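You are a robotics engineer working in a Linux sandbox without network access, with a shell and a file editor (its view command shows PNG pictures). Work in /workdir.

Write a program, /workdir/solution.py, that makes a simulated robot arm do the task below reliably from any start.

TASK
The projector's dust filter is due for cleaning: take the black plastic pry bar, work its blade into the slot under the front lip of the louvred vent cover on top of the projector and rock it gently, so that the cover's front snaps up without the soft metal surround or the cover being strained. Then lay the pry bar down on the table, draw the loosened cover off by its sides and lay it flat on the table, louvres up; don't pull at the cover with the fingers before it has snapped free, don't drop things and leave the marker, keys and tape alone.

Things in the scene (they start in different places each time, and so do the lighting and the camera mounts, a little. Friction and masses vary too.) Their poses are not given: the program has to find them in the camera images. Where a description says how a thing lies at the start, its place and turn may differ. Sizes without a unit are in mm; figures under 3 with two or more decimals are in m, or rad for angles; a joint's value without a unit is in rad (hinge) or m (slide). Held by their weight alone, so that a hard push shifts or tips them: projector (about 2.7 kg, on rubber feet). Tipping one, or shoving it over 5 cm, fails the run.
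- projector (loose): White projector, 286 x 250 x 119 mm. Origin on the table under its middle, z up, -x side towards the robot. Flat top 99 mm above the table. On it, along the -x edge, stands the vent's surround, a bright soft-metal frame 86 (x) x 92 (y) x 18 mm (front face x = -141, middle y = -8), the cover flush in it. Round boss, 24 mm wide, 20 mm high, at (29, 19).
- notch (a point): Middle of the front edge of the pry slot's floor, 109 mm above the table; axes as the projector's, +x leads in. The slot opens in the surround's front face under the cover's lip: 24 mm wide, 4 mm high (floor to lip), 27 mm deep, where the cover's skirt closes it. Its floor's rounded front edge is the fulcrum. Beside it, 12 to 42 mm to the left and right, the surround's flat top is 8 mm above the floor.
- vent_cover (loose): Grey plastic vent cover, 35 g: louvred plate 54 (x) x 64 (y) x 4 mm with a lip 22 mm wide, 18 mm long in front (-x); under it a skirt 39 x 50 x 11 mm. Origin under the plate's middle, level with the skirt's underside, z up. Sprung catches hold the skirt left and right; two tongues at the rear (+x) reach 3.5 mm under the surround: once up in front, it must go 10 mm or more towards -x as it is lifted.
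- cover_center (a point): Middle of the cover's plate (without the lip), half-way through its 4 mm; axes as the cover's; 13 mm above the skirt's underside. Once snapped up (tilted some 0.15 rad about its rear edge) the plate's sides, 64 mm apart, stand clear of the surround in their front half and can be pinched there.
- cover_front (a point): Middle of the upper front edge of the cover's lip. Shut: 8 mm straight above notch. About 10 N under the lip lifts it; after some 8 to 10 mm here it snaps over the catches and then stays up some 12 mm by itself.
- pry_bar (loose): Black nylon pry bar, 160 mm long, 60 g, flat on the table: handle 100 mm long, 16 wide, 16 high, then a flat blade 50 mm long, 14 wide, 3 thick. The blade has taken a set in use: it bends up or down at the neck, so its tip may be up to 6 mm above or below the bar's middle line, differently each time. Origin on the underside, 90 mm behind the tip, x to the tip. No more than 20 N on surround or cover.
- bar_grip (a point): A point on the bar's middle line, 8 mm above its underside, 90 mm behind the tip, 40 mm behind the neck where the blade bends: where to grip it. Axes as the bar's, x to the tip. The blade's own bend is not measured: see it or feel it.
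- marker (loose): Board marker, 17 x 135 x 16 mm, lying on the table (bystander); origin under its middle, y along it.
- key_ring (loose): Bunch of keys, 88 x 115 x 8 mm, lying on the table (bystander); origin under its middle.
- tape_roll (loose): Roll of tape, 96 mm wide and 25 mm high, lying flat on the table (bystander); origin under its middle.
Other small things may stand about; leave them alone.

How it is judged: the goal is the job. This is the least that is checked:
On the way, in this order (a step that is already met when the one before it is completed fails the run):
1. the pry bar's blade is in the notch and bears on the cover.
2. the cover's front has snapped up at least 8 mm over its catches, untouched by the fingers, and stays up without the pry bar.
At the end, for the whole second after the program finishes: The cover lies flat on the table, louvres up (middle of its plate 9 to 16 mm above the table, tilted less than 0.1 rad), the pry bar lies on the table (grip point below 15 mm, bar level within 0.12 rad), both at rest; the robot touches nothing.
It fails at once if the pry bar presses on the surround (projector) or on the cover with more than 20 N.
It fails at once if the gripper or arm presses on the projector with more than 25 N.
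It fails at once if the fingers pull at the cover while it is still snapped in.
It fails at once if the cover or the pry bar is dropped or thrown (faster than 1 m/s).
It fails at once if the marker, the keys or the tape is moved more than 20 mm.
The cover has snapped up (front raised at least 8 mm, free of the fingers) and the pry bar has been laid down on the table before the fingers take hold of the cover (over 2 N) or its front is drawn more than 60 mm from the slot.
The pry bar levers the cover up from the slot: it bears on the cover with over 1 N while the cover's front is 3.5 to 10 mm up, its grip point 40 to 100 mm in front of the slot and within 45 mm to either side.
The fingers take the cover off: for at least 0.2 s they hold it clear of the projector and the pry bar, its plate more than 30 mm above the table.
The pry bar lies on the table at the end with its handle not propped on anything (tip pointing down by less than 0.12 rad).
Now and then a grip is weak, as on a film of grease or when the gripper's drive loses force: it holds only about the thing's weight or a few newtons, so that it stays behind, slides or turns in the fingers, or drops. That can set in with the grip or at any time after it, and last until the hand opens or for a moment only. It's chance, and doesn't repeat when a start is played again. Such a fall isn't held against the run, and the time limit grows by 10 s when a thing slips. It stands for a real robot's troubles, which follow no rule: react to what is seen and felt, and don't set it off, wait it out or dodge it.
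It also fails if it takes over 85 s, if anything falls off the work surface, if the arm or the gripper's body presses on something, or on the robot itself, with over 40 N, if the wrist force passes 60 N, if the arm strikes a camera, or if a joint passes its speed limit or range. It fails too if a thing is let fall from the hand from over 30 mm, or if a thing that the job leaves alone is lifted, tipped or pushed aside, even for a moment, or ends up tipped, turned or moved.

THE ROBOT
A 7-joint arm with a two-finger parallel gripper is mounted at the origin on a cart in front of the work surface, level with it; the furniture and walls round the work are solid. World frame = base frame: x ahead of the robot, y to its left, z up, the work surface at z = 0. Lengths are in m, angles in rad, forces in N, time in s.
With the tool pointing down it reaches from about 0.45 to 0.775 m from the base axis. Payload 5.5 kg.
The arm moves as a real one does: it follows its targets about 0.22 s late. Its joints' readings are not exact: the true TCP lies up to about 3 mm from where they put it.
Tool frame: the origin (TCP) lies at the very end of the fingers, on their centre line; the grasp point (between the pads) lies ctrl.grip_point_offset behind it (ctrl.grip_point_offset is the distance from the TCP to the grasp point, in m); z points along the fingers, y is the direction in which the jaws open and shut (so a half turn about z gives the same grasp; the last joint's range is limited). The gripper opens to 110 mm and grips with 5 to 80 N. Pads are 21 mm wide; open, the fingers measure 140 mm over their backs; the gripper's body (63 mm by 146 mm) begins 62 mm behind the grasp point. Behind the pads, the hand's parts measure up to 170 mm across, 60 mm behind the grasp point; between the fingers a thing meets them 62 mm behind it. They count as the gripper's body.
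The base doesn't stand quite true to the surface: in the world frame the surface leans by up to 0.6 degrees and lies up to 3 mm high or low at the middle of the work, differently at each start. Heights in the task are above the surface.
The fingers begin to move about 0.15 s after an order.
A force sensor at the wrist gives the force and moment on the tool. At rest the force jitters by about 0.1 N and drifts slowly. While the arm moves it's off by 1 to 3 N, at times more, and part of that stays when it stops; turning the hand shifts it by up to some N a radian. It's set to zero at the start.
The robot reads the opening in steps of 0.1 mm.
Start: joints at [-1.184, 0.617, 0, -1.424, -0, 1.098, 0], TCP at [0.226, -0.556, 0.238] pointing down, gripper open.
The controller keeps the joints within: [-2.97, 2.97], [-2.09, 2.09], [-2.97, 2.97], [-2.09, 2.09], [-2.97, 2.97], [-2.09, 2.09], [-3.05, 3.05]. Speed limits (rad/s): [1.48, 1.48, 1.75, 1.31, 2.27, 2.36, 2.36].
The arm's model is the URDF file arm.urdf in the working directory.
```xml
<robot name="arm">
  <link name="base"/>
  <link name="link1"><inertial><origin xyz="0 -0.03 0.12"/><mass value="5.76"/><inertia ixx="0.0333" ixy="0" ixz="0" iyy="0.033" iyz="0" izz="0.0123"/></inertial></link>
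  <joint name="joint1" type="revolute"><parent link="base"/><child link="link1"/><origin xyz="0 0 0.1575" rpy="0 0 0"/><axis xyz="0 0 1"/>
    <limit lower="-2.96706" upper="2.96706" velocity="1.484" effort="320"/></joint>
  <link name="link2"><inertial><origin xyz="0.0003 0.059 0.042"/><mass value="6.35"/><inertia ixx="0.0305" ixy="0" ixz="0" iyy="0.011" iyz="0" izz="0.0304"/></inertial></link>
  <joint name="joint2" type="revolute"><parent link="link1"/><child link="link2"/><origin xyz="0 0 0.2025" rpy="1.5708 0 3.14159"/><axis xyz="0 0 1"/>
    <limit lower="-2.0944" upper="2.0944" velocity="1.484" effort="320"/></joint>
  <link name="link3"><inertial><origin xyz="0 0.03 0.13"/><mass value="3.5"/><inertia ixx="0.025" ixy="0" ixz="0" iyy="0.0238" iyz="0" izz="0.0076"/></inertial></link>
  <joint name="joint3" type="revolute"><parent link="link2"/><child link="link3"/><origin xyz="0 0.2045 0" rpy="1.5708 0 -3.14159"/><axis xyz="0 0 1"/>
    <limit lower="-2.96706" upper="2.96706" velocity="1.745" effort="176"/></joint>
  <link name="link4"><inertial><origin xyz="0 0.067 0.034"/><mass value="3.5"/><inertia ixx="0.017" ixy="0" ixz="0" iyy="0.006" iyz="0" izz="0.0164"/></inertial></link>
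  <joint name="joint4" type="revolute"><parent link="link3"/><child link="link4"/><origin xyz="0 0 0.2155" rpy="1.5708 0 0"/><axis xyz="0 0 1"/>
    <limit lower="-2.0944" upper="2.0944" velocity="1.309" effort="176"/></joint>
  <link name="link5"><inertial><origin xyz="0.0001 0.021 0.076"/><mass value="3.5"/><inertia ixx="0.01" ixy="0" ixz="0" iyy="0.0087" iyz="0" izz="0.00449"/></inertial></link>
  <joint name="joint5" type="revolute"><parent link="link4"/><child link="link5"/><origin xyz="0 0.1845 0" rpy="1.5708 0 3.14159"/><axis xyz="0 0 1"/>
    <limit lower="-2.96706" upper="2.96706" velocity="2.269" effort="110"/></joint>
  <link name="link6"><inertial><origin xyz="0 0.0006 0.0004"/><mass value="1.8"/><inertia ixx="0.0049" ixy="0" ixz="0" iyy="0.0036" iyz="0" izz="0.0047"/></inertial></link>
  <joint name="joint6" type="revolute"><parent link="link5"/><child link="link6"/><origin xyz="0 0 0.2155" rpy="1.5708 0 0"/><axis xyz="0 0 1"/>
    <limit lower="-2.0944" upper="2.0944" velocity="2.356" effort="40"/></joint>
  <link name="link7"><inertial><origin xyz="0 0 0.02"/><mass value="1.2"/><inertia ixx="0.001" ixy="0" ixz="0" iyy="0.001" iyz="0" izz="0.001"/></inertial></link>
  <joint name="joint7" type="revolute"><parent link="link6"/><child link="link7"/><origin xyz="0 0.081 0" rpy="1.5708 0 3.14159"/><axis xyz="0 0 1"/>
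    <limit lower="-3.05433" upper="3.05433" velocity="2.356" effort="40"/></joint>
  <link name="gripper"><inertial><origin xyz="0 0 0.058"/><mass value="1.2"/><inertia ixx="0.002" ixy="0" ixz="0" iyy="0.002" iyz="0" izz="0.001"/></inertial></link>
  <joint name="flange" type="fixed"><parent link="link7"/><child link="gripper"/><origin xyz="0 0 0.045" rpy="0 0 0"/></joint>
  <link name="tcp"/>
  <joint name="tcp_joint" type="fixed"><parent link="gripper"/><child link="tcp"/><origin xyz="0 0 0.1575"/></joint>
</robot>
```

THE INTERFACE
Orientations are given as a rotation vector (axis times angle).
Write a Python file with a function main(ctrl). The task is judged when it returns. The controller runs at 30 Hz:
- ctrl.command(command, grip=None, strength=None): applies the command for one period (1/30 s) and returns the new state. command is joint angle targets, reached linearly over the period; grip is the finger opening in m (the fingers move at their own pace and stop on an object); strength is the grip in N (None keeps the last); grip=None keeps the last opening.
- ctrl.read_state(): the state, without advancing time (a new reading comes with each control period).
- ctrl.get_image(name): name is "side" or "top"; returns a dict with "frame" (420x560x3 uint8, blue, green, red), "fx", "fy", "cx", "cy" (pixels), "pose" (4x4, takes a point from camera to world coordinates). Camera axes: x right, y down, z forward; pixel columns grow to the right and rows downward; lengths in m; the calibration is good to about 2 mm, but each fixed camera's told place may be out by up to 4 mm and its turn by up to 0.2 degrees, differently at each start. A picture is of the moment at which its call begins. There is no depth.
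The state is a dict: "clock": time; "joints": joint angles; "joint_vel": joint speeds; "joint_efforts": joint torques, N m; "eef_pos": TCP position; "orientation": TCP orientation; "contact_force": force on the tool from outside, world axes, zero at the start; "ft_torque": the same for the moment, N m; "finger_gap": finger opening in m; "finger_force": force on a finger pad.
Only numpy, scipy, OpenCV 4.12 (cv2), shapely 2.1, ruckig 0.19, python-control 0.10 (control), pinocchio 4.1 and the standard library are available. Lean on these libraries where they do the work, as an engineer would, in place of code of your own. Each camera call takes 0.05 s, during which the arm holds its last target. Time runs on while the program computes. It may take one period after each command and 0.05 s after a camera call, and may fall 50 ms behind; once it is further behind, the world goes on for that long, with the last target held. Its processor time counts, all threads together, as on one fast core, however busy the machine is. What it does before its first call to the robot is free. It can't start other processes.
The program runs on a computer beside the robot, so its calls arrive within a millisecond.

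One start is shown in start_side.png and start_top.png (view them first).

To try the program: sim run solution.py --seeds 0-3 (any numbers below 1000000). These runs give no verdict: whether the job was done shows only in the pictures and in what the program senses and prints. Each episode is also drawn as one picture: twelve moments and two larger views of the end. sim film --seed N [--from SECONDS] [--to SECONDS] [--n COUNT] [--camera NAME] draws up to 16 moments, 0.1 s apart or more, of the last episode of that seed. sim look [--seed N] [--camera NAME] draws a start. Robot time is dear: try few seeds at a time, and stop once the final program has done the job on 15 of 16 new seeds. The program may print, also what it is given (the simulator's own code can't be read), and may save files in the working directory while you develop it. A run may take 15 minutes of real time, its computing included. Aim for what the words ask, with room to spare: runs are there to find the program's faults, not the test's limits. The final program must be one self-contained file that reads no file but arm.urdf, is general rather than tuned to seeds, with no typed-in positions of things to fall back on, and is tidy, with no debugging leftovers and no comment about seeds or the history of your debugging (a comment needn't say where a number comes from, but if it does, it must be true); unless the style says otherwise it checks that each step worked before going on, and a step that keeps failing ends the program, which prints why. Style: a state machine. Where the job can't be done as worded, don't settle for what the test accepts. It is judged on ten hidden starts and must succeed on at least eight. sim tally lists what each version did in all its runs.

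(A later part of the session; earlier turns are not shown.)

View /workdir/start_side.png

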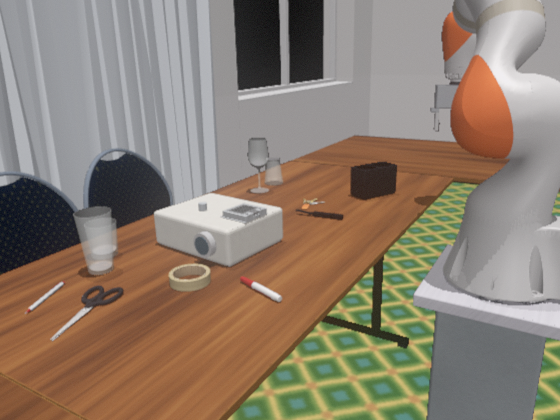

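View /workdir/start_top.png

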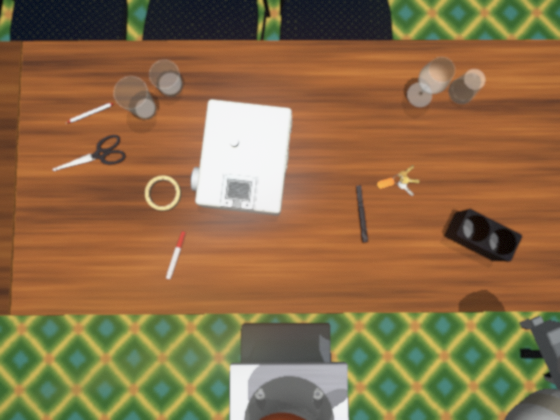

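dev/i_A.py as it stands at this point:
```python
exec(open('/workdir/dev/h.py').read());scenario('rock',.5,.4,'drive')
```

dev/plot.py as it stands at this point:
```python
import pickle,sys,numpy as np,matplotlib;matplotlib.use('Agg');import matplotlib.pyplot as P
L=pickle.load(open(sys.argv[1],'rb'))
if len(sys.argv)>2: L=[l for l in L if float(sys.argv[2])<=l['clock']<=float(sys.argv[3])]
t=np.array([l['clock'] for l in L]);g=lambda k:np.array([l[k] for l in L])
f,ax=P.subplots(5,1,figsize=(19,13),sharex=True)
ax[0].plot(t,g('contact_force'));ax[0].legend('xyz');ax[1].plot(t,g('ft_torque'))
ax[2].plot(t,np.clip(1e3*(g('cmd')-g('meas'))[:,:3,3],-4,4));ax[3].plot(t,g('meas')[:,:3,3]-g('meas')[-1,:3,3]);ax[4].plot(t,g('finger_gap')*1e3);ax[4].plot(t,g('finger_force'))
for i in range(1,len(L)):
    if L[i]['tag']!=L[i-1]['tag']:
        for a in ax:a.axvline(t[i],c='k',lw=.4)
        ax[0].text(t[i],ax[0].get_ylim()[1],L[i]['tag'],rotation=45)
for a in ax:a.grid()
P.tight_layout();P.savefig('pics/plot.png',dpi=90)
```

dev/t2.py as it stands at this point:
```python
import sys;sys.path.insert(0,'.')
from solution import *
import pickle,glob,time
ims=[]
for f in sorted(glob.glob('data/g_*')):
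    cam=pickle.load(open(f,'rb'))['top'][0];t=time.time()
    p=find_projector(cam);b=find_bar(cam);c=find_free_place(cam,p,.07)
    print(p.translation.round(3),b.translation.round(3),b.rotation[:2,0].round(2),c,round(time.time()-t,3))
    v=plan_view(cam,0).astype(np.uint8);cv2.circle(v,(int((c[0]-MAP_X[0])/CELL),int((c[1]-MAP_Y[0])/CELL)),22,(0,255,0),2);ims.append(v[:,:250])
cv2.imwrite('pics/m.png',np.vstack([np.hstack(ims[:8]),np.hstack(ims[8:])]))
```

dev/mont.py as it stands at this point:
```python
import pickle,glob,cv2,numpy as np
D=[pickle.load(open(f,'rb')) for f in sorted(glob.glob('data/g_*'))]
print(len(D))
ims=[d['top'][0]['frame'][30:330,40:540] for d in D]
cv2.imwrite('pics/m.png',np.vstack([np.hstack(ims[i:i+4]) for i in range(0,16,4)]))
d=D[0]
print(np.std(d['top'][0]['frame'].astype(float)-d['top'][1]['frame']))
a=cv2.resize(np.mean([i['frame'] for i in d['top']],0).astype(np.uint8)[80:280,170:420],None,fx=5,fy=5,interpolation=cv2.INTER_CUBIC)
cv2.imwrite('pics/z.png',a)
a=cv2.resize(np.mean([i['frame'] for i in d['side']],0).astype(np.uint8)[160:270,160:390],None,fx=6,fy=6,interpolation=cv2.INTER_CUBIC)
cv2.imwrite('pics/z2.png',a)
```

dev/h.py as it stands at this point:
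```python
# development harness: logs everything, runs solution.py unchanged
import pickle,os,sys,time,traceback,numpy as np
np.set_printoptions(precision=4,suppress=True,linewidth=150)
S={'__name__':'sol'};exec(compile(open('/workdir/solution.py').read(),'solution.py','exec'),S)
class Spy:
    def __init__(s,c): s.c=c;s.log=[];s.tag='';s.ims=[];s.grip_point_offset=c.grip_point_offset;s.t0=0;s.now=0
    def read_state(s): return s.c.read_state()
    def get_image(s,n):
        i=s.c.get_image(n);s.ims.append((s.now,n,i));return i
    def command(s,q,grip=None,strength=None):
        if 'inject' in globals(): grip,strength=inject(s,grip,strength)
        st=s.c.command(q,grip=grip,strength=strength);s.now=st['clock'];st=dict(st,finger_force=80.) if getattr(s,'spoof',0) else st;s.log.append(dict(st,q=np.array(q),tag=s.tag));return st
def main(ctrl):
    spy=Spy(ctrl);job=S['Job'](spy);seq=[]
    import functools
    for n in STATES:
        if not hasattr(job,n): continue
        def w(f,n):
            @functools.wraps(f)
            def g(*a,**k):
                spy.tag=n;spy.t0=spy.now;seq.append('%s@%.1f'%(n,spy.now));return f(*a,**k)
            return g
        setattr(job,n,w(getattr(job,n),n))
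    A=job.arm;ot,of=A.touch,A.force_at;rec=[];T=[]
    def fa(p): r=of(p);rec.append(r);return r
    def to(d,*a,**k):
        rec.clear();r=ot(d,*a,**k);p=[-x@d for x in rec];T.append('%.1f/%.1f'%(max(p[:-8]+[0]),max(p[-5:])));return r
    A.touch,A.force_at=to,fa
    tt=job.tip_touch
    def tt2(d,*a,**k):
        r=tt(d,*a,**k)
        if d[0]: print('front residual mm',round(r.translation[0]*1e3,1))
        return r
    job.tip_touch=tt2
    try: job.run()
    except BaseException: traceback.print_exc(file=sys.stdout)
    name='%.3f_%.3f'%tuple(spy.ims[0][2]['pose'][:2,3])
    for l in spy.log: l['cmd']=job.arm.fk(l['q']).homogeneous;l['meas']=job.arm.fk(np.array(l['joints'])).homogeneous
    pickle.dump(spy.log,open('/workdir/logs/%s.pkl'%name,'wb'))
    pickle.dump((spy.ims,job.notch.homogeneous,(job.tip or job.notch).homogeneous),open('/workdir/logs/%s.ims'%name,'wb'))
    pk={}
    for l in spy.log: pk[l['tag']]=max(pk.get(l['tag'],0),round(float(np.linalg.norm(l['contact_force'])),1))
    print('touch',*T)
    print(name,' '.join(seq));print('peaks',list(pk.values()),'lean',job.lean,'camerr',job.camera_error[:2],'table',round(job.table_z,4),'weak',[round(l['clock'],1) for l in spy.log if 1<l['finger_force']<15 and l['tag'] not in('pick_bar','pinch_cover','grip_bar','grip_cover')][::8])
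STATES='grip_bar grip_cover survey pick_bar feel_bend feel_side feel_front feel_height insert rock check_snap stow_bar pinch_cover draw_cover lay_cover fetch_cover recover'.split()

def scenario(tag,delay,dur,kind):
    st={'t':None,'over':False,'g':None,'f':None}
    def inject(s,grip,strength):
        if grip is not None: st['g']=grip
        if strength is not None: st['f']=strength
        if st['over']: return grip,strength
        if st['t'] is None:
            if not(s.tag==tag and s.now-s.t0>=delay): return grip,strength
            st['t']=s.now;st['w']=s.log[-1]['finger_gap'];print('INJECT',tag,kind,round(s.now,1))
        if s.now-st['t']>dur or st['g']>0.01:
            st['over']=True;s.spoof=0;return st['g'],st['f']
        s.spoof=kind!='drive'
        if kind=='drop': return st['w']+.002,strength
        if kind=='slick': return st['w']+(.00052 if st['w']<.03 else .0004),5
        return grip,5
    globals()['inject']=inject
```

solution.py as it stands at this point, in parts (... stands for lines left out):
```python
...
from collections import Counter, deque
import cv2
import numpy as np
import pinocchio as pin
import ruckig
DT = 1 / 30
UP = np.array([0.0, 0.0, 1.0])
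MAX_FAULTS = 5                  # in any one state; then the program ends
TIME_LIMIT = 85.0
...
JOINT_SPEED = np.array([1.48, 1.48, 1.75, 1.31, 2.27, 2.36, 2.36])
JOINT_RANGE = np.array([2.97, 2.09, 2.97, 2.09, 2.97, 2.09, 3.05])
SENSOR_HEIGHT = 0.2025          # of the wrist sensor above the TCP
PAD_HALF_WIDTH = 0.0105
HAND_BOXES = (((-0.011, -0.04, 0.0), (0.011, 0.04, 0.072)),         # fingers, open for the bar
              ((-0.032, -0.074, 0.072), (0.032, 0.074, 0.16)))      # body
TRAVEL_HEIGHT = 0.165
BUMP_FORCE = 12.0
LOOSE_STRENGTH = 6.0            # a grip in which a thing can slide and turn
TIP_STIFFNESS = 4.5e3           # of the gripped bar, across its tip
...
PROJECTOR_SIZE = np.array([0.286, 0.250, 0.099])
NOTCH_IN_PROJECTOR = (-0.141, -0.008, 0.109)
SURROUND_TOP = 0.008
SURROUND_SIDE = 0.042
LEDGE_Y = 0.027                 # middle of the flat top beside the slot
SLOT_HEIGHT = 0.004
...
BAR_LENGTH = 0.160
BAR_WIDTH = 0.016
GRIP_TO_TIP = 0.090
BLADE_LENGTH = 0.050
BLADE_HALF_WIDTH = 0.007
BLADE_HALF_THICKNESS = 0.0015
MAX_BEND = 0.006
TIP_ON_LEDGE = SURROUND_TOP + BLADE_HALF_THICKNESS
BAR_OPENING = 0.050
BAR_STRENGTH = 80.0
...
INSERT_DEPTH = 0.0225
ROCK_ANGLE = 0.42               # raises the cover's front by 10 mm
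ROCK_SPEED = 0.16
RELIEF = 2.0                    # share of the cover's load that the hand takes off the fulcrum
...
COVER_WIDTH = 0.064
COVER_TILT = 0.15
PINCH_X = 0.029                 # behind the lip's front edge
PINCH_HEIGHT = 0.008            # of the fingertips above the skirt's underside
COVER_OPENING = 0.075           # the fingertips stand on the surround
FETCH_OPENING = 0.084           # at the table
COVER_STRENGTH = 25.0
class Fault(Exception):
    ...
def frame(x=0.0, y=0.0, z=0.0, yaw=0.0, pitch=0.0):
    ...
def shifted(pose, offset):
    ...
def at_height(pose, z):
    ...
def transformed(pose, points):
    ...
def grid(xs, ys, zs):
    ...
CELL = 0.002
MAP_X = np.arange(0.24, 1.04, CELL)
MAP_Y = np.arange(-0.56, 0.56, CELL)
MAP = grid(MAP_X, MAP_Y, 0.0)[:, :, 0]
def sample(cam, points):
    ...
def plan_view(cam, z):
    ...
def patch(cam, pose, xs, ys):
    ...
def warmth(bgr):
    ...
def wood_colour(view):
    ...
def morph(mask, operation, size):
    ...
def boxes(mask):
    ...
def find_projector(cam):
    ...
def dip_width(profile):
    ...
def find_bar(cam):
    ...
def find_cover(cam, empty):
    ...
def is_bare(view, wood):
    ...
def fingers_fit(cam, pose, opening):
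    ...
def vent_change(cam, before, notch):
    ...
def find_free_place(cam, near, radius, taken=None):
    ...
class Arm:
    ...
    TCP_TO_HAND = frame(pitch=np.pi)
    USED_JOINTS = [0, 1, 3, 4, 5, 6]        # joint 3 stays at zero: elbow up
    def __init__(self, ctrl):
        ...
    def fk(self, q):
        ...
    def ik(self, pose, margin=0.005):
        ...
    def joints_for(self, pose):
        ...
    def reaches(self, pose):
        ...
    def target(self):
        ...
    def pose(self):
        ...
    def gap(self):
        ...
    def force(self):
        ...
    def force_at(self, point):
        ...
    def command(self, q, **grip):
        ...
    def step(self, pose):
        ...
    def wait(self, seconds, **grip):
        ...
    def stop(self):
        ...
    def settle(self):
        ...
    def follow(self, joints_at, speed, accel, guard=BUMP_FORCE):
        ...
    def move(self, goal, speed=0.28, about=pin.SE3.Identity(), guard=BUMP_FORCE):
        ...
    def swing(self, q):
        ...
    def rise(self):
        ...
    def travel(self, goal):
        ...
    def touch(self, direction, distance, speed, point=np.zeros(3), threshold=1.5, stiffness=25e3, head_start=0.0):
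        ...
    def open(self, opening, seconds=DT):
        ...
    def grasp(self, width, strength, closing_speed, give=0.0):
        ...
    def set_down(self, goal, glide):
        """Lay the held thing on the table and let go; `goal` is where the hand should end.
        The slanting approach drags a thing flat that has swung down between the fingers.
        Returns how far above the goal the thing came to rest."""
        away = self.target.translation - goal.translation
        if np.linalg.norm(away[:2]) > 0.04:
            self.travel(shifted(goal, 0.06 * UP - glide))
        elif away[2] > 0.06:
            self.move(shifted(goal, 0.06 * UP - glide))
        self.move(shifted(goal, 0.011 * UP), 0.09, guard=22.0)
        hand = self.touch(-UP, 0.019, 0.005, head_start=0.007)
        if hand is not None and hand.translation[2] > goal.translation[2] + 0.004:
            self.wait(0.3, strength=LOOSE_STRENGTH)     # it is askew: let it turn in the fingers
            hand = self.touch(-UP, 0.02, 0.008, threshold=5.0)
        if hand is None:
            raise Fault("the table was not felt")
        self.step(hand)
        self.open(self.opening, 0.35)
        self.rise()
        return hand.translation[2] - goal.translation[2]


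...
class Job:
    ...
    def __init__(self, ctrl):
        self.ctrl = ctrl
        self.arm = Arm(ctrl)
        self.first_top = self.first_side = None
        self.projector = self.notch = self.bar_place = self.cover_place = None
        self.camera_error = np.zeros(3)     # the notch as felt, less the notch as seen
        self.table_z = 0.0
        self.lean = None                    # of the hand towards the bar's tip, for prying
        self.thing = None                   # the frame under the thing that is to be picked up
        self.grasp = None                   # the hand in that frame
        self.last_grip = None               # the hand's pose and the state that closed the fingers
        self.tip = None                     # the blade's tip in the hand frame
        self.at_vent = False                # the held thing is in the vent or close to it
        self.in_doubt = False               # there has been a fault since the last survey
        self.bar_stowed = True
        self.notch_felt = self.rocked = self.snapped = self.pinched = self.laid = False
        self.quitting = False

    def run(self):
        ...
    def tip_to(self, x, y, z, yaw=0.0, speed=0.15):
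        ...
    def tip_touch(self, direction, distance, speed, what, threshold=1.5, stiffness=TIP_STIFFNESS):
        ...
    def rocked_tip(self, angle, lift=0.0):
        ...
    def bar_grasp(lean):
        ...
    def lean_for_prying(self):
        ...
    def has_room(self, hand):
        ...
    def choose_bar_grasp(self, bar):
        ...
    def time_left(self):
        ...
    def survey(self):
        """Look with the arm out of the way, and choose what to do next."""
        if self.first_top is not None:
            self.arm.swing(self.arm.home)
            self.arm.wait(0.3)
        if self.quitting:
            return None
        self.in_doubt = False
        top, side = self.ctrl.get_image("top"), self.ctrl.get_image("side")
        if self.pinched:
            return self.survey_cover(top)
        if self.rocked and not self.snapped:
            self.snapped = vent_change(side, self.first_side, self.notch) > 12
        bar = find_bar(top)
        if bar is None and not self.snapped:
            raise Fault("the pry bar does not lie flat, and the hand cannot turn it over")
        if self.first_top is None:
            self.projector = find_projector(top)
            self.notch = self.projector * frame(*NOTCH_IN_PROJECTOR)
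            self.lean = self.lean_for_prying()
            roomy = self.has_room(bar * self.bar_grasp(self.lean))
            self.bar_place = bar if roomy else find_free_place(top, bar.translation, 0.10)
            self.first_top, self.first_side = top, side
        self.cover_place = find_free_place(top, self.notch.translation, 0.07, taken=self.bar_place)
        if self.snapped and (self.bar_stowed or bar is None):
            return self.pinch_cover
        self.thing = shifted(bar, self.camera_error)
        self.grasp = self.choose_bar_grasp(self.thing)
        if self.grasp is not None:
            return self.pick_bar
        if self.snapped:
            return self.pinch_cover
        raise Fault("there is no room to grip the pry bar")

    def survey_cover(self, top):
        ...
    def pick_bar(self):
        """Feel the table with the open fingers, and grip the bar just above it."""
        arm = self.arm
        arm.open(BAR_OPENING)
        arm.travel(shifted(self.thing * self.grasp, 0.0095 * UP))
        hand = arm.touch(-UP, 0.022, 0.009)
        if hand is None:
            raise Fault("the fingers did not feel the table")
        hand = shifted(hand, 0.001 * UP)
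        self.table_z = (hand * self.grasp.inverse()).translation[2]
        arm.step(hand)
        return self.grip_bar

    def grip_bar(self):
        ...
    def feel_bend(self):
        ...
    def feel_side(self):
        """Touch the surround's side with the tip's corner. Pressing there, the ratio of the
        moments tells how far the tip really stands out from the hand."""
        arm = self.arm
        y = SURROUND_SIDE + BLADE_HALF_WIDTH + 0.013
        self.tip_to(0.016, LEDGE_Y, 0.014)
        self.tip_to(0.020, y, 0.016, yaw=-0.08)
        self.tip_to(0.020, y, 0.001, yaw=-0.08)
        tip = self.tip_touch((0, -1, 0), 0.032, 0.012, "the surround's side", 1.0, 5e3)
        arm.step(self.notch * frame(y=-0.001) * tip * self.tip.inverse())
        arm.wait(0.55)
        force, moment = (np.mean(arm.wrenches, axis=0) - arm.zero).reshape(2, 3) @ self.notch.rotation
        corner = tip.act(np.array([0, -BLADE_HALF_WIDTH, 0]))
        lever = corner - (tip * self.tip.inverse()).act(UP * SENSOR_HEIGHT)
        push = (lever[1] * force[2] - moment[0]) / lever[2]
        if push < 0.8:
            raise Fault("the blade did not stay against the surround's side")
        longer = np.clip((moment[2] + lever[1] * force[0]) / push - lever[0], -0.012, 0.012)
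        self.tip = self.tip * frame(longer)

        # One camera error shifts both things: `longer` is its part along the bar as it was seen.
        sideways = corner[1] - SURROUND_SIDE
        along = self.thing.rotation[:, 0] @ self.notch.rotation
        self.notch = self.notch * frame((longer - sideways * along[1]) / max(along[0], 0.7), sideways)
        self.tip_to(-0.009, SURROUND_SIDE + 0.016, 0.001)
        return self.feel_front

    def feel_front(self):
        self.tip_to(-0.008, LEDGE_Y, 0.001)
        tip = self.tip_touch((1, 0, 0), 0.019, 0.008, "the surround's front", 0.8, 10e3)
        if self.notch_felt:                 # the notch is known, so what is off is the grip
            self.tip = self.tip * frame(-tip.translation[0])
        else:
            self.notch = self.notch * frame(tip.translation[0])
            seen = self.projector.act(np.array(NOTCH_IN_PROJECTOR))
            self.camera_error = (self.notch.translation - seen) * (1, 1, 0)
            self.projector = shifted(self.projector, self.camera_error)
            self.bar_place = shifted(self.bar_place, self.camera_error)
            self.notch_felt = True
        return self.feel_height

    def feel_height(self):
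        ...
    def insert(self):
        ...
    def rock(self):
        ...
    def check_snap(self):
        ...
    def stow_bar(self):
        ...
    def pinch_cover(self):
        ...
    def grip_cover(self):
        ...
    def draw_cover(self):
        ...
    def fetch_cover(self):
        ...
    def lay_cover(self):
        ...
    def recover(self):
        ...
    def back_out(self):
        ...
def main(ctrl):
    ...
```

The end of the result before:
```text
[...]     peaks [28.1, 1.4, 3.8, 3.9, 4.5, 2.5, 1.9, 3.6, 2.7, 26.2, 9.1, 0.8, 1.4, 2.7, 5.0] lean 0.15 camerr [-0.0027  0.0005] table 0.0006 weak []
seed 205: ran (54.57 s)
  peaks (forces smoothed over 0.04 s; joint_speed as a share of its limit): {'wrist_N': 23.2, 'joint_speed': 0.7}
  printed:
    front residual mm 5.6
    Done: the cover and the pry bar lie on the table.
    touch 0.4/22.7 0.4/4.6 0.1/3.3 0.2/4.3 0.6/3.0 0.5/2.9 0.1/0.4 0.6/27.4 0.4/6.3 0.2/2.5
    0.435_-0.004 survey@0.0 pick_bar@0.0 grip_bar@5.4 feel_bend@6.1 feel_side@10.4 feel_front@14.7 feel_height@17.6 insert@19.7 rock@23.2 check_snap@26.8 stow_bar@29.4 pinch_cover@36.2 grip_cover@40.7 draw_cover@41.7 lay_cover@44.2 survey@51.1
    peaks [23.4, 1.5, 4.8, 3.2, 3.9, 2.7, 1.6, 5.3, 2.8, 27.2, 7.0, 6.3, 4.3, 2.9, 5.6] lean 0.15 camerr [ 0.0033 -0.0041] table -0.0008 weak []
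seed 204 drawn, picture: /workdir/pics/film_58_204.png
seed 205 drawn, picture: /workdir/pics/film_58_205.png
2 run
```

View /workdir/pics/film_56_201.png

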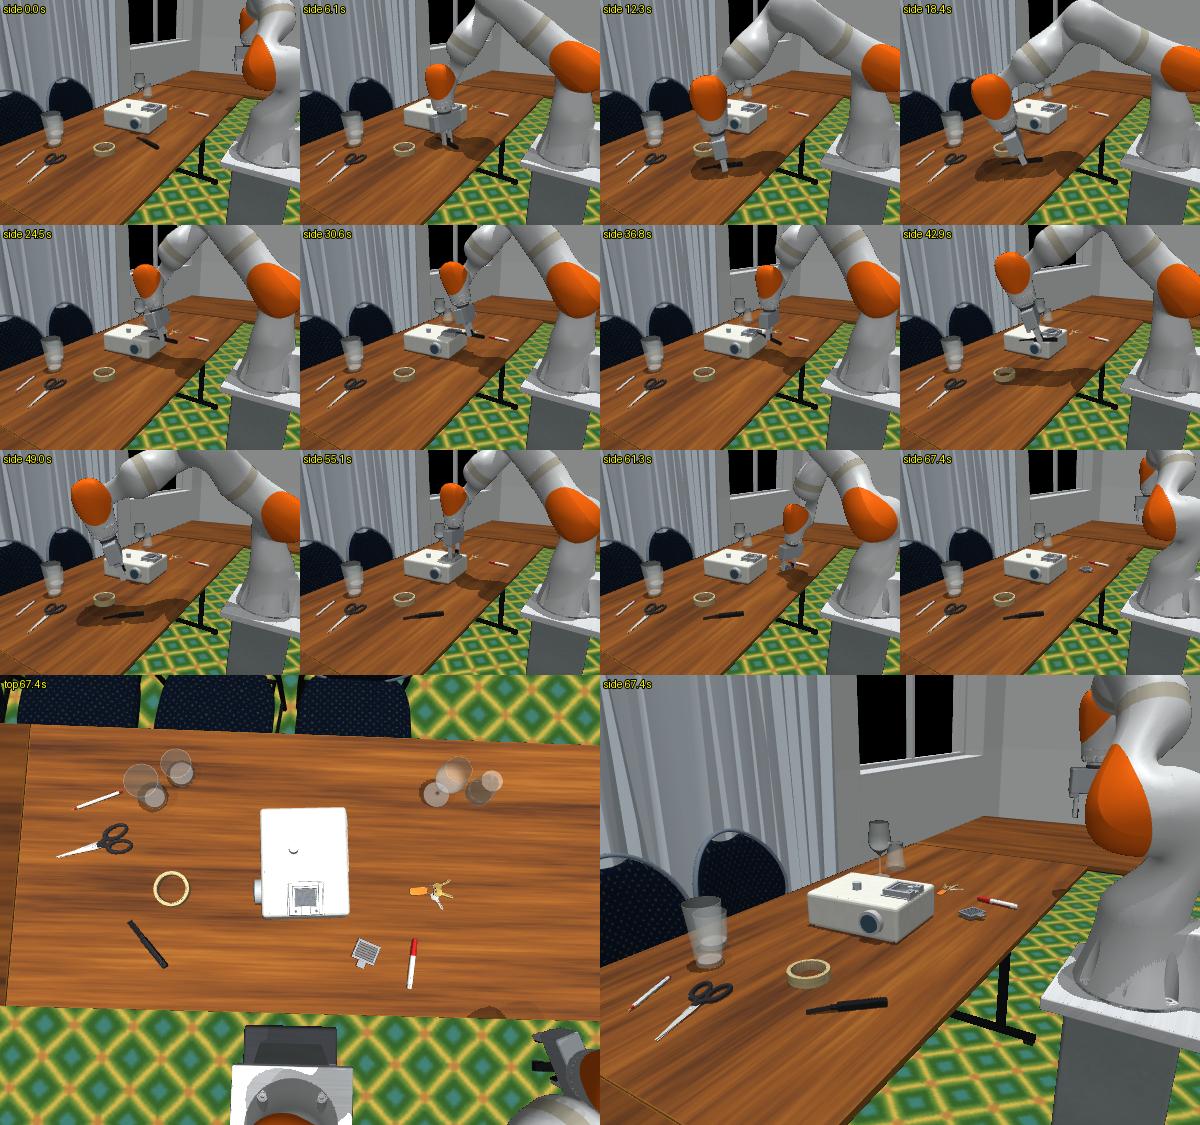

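```bash
cd /workdir; python3 - <<'E'
s=open('solution.py').read()
def rep(a,b):
    global s
    assert s.count(a)==1,a
    s=s.replace(a,b)
rep("along = self.thing.rotation[:, 0] @ self.notch.rotation","along = self.seen_axis @ self.notch.rotation")
rep('''        self.thing = shifted(bar, self.camera_error)
''','''        self.thing, self.seen_axis = shifted(bar, self.camera_error), bar.rotation[:, 0].copy()
''')
rep('''        self.last_grip = None ''','''        self.seen_axis = None               # the bar's direction when the camera last saw it
        self.last_grip = None ''')
rep("(1, 0, 0), 0.019,","(1, 0, 0), 0.022,")
rep("arm.touch(-UP, 0.022, 0.009)","arm.touch(-UP, 0.022, 0.007)")
rep("self.touch(-UP, 0.019, 0.005, head_start=0.007)","self.touch(-UP, 0.019, 0.004, head_start=0.0075)")
open('solution.py','w').write(s)
E
awk 'length>120' solution.py; grep -n -i "seed\|dbg" solution.py; sim run solution.py --seeds 300-315 | grep -v drawn
python3 - <<'E'
import glob,cv2,numpy as np
fs=[sorted(glob.glob('pics/film_*_%d.png'%s))[-1] for s in range(300,316)]
r=[cv2.imread(f)[760:1030,100:560] for f in fs]
cv2.imwrite('pics/m.png',np.vstack([np.hstack(r[i:i+4]) for i in range(0,16,4)]))
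r=[cv2.imread(f)[850:1050,720:1100] for f in fs]
cv2.imwrite('pics/z.png',cv2.resize(np.vstack([np.hstack(r[i:i+4]) for i in range(0,16,4)]),None,fx=1.3,fy=1.3))
E
```

View /workdir/pics/m.png

View /workdir/pics/z.png

```text
seed 300: ran (58.25 s, 0.05 s of it while the program computed)
  peaks (forces smoothed over 0.04 s; joint_speed as a share of its limit): {'wrist_N': 7.95, 'joint_speed': 0.7}
  printed:
    Done: the cover and the pry bar lie on the table.
seed 301: ran (54.0 s)
  peaks (forces smoothed over 0.04 s; joint_speed as a share of its limit): {'wrist_N': 11.11, 'joint_speed': 0.69}
  printed:
    Done: the cover and the pry bar lie on the table.
seed 302: ran (56.22 s, 0.05 s of it while the program computed)
  peaks (forces smoothed over 0.04 s; joint_speed as a share of its limit): {'wrist_N': 12.5, 'joint_speed': 0.7}
  printed:
    feel_bend: the grip has gone weak
    Done: the cover and the pry bar lie on the table.
seed 303: ran (54.93 s)
  peaks (forces smoothed over 0.04 s; joint_speed as a share of its limit): {'wrist_N': 10.5, 'joint_speed': 0.7}
  printed:
    Done: the cover and the pry bar lie on the table.
seed 304: ran (57.3 s)
  peaks (forces smoothed over 0.04 s; joint_speed as a share of its limit): {'wrist_N': 9.43, 'joint_speed': 0.69}
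  printed:
    draw_cover: the grip has gone weak
    Done: the cover and the pry bar lie on the table.
seed 305: ran (58.17 s)
  peaks (forces smoothed over 0.04 s; joint_speed as a share of its limit): {'wrist_N': 9.87, 'joint_speed': 0.7}
  printed:
    Done: the cover and the pry bar lie on the table.
seed 306: ran (83.2 s)
  peaks (forces smoothed over 0.04 s; joint_speed as a share of its limit): {'wrist_N': 9.21, 'joint_speed': 0.7}
  printed:
    pinch_cover: the fingers did not feel the surround
    pinch_cover: the fingers did not feel the surround
    pinch_cover: the fingers did not feel the surround
    pinch_cover: the fingers did not feel the surround
    pinch_cover: the fingers did not feel the surround
    Giving up: pinch_cover keeps failing.
seed 307: ran (54.13 s)
  peaks (forces smoothed over 0.04 s; joint_speed as a share of its limit): {'wrist_N': 10.39, 'joint_speed': 0.7}
  printed:
    Done: the cover and the pry bar lie on the table.
seed 308: ran (55.17 s)
  peaks (forces smoothed over 0.04 s; joint_speed as a share of its limit): {'wrist_N': 9.33, 'joint_speed': 0.7}
  printed:
    Done: the cover and the pry bar lie on the table.
seed 309: ran (57.57 s)
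  peaks (forces smoothed over 0.04 s; joint_speed as a share of its limit): {'wrist_N': 11.91, 'joint_speed': 0.7}
  printed:
    Done: the cover and the pry bar lie on the table.
seed 310: ran (58.93 s)
  peaks (forces smoothed over 0.04 s; joint_speed as a share of its limit): {'wrist_N': 44.33, 'joint_speed': 0.7}
  printed:
    feel_bend: the grip has gone weak
    Done: the cover and the pry bar lie on the table.
seed 311: ran (55.43 s)
  peaks (forces smoothed over 0.04 s; joint_speed as a share of its limit): {'wrist_N': 9.18, 'joint_speed': 0.7}
  printed:
    Done: the cover and the pry bar lie on the table.
seed 312: ran (53.33 s)
  peaks (forces smoothed over 0.04 s; joint_speed as a share of its limit): {'wrist_N': 9.79, 'joint_speed': 0.7}
  printed:
    Done: the cover and the pry bar lie on the table.
seed 313: ran (57.7 s)
  peaks (forces smoothed over 0.04 s; joint_speed as a share of its limit): {'wrist_N': 11.18, 'joint_speed': 0.69}
  printed:
    draw_cover: the grip has gone weak
    Done: the cover and the pry bar lie on the table.
seed 314: ran (54.7 s)
  peaks (forces smoothed over 0.04 s; joint_speed as a share of its limit): {'wrist_N': 10.12, 'joint_speed': 0.68}
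  printed:
    Done: the cover and the pry bar lie on the table.
seed 315: ran (57.6 s)
  peaks (forces smoothed over 0.04 s; joint_speed as a share of its limit): {'wrist_N': 7.43, 'joint_speed': 0.7}
  printed:
    Done: the cover and the pry bar lie on the table.
16 run
```

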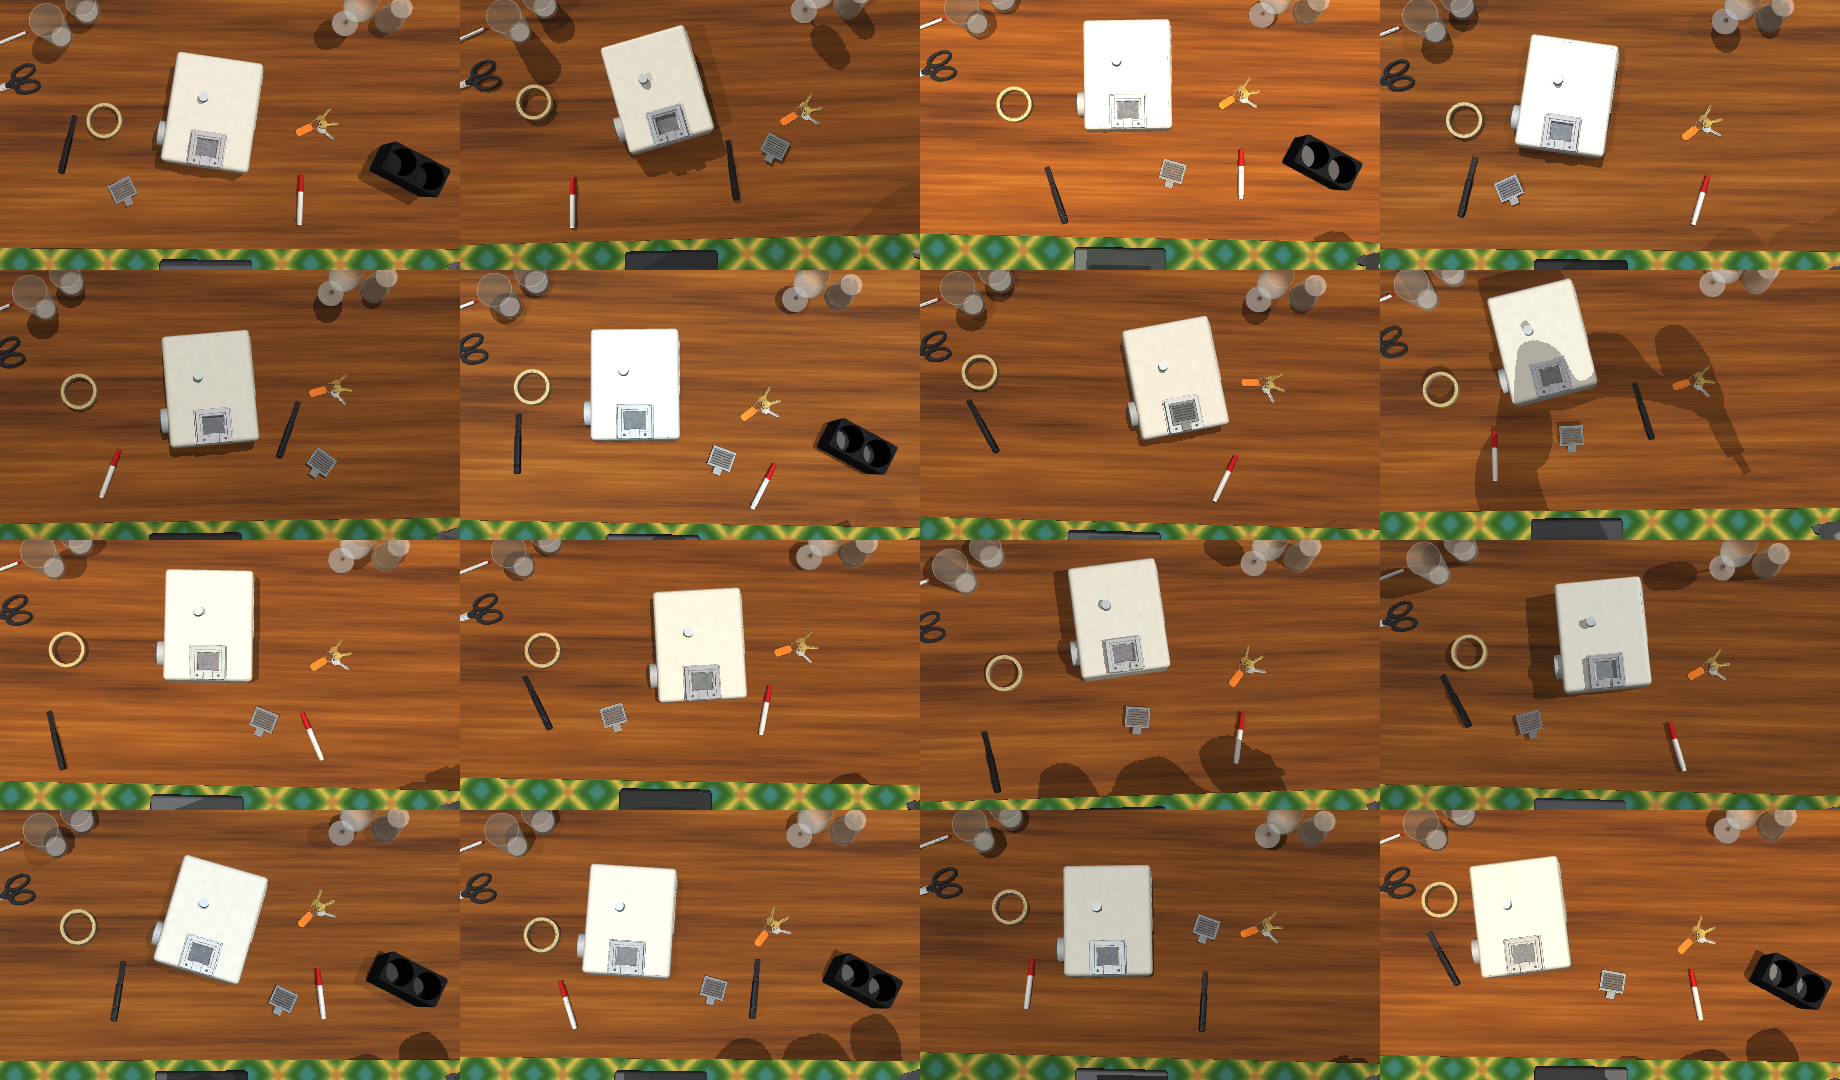

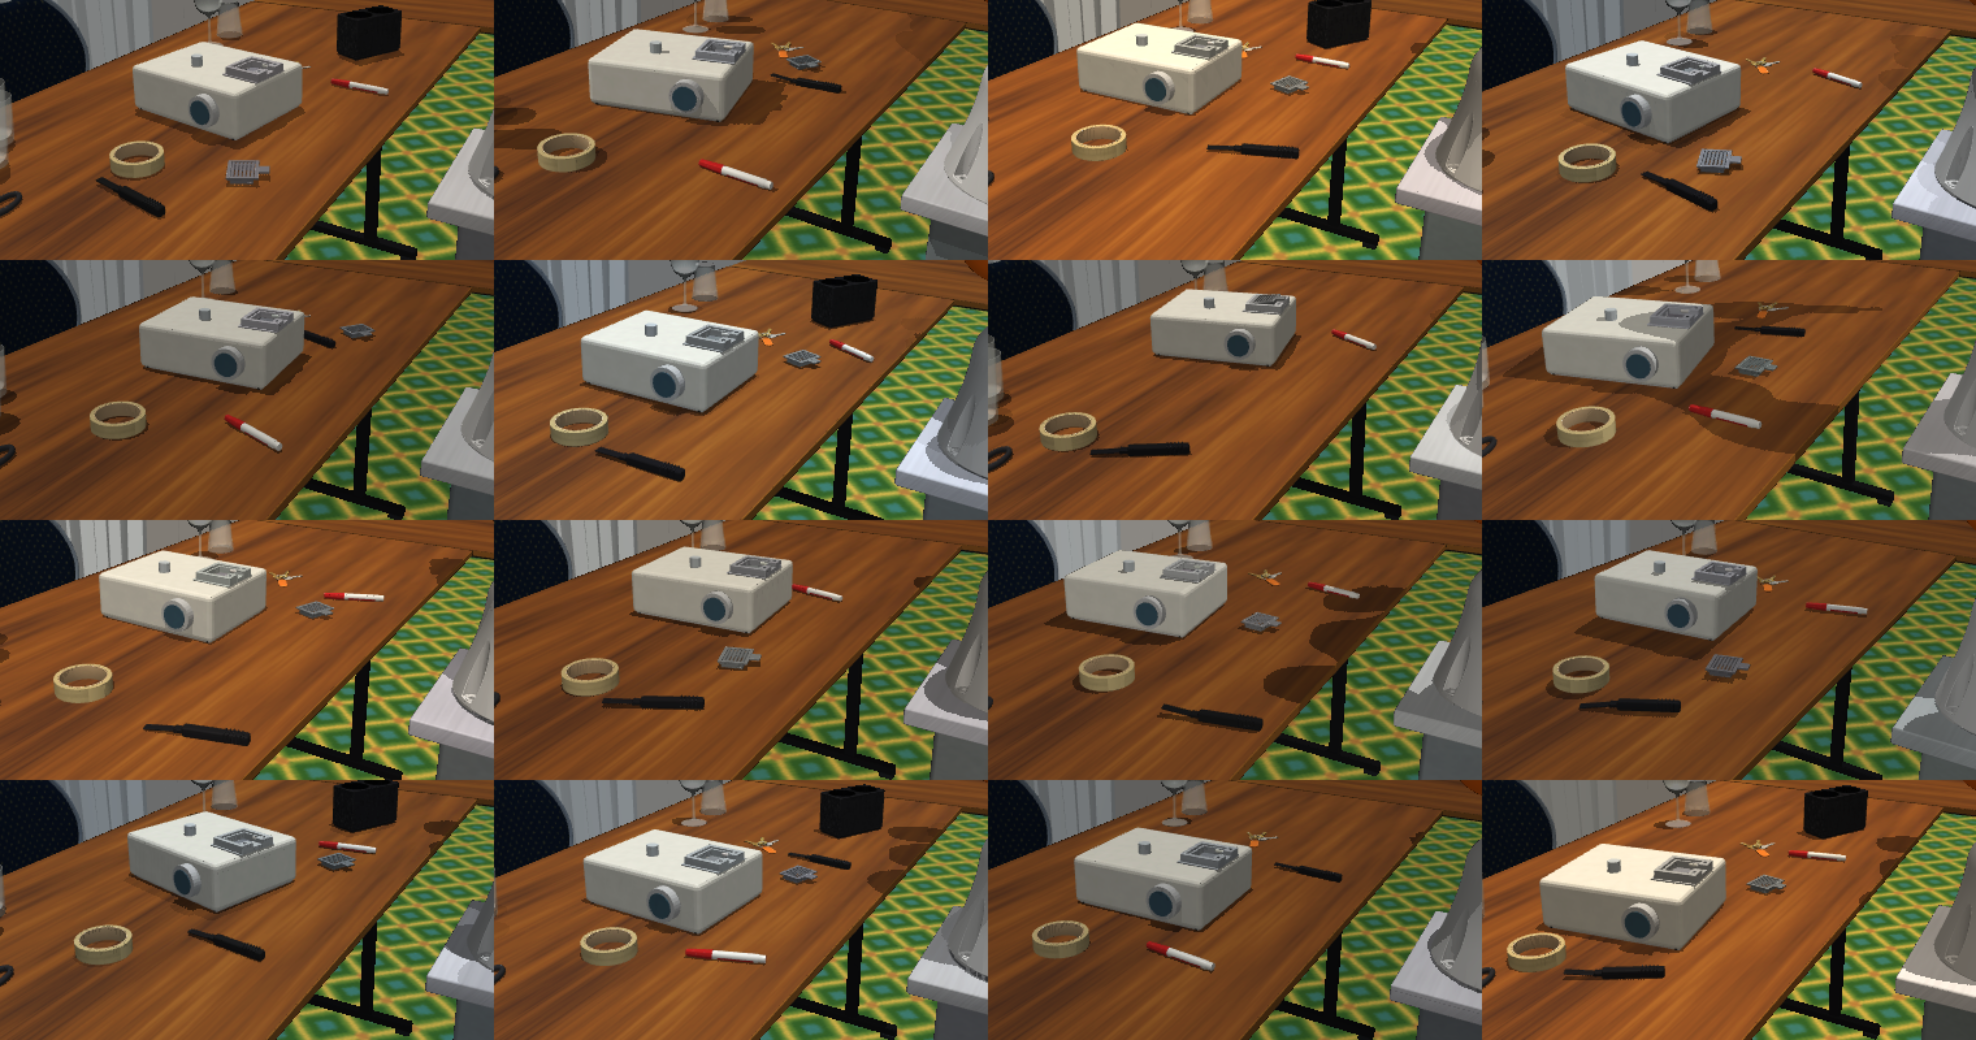

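```bash
cd /workdir; sim film --seed 310 --from 5.5 --to 10 --n 16 --camera side; sim run dev/h.py --seeds 306 >A.txt & sim run dev/h.py --seeds 310 > B.txt; wait; cat A.txt B.txt
```

```text
picture: /workdir/pics/part_3_310.png
seed 306: ran (83.25 s, 0.05 s of it while the program computed)
  peaks (forces smoothed over 0.04 s; joint_speed as a share of its limit): {'wrist_N': 9.21, 'joint_speed': 0.7}
  printed:
    front residual mm -0.2
    pinch_cover: the fingers did not feel the surround
    pinch_cover: the fingers did not feel the surround
    pinch_cover: the fingers did not feel the surround
    pinch_cover: the fingers did not feel the surround
    pinch_cover: the fingers did not feel the surround
    Giving up: pinch_cover keeps failing.
    touch 0.2/8.3 0.3/4.9 0.1/4.2 0.1/4.3 0.4/2.1 0.3/3.0 0.4/0.6 0.8/7.5 0.9/0.6 0.6/0.2 0.6/-0.2 0.7/0.3 0.6/0.5
    0.456_-0.019 survey@0.0 pick_bar@0.0 grip_bar@5.1 feel_bend@5.8 feel_side@11.4 feel_front@16.0 feel_height@18.2 insert@20.0 rock@23.5 check_snap@27.1 stow_bar@29.8 pinch_cover@38.0 recover@43.6 survey@44.4 pinch_cover@46.7 recover@52.4 survey@53.2 pinch_cover@55.5 recover@61.2 survey@62.0 pinch_cover@64.3 recover@70.0 survey@70.8 pinch_cover@73.1 recover@78.8 survey@79.6
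    peaks [8.7, 0.7, 4.7, 3.5, 4.7, 1.8, 4.4, 9.8, 3.0, 6.8, 5.2, 0.8, 6.5] lean 0.2 camerr [-0.0002 -0.0049] table 0.0046 weak []
seed 306 drawn, picture: /workdir/pics/film_75_306.png
1 run
seed 310: ran (57.73 s)
  peaks (forces smoothed over 0.04 s; joint_speed as a share of its limit): {'wrist_N': 12.36, 'joint_speed': 0.7}
  printed:
    front residual mm 3.9
    Done: the cover and the pry bar lie on the table.
    touch 0.5/14.2 0.5/4.0 0.1/3.5 0.0/5.0 0.4/2.7 0.4/2.6 0.3/0.4 0.7/13.4 0.2/7.3 0.5/4.0 3.3/6.9
    0.438_0.035 survey@0.0 pick_bar@0.0 grip_bar@6.5 feel_bend@7.2 feel_side@12.4 feel_front@16.9 feel_height@19.7 insert@21.7 rock@25.2 check_snap@28.8 stow_bar@31.4 pinch_cover@39.3 grip_cover@43.5 draw_cover@44.5 lay_cover@47.0 survey@54.4
    peaks [14.1, 2.1, 3.8, 3.3, 4.9, 2.1, 2.2, 3.2, 2.5, 12.8, 7.6, 9.8, 5.4, 6.6, 4.2] lean 0.15 camerr [ 0.0079 -0.0033] table -0.0043 weak [52.0, 52.3, 52.5, 52.8, 53.1]
seed 310 drawn, picture: /workdir/pics/film_76_310.png
1 run
```

View /workdir/pics/part_3_310.png

```bash
cd /workdir; python3 - <<'E'
s=open('dev/h.py').read()
s=s.replace("s.spoof=kind!='drive'","s.spoof=kind not in('drive','slickdrive')").replace("if kind=='slick'","if kind[:5]=='slick'")
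s=s.replace("    pickle.dump(spy.log,","    if 'stop' in globals(): name+='x'\n    pickle.dump(spy.log,")
s=s.replace("seq.append(","(n==globals().get('stop')) and 1/0;seq.append(")
open('dev/h.py','w').write(s)
E
echo "exec(open('/workdir/dev/h.py').read());stop='feel_side';scenario('feel_bend',0.0,.3,'slickdrive')" > dev/i_A.py; sim run dev/i_A.py --seeds 310 | tail -7;  python3 dev/plot.py logs/0.438_0.035x.pkl 6 11
```

View /workdir/pics/plot.png

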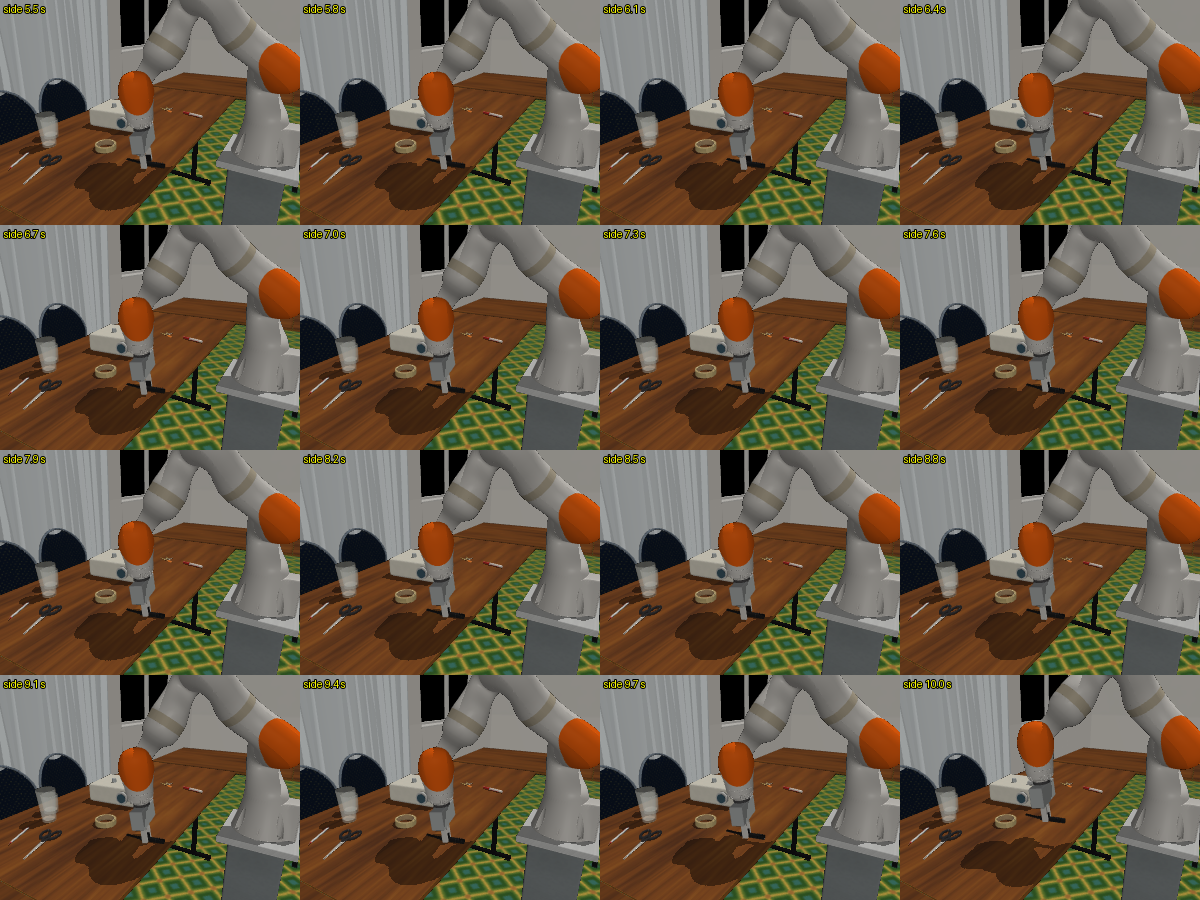

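```text
      File "<string>", line 21, in g
    ZeroDivisionError: division by zero
    touch 0.5/14.2 0.4/4.0
    0.438_0.035x survey@0.0 pick_bar@0.0 grip_bar@6.5 feel_bend@7.2 recover@7.2 grip_bar@8.2 feel_bend@8.9
    peaks [14.1, 3.0, 4.0, 1.3] lean 0.15 camerr [0. 0.] table -0.0043 weak [7.2, 7.8]
seed 310 drawn, picture: /workdir/pics/film_77_310.png
1 run
```

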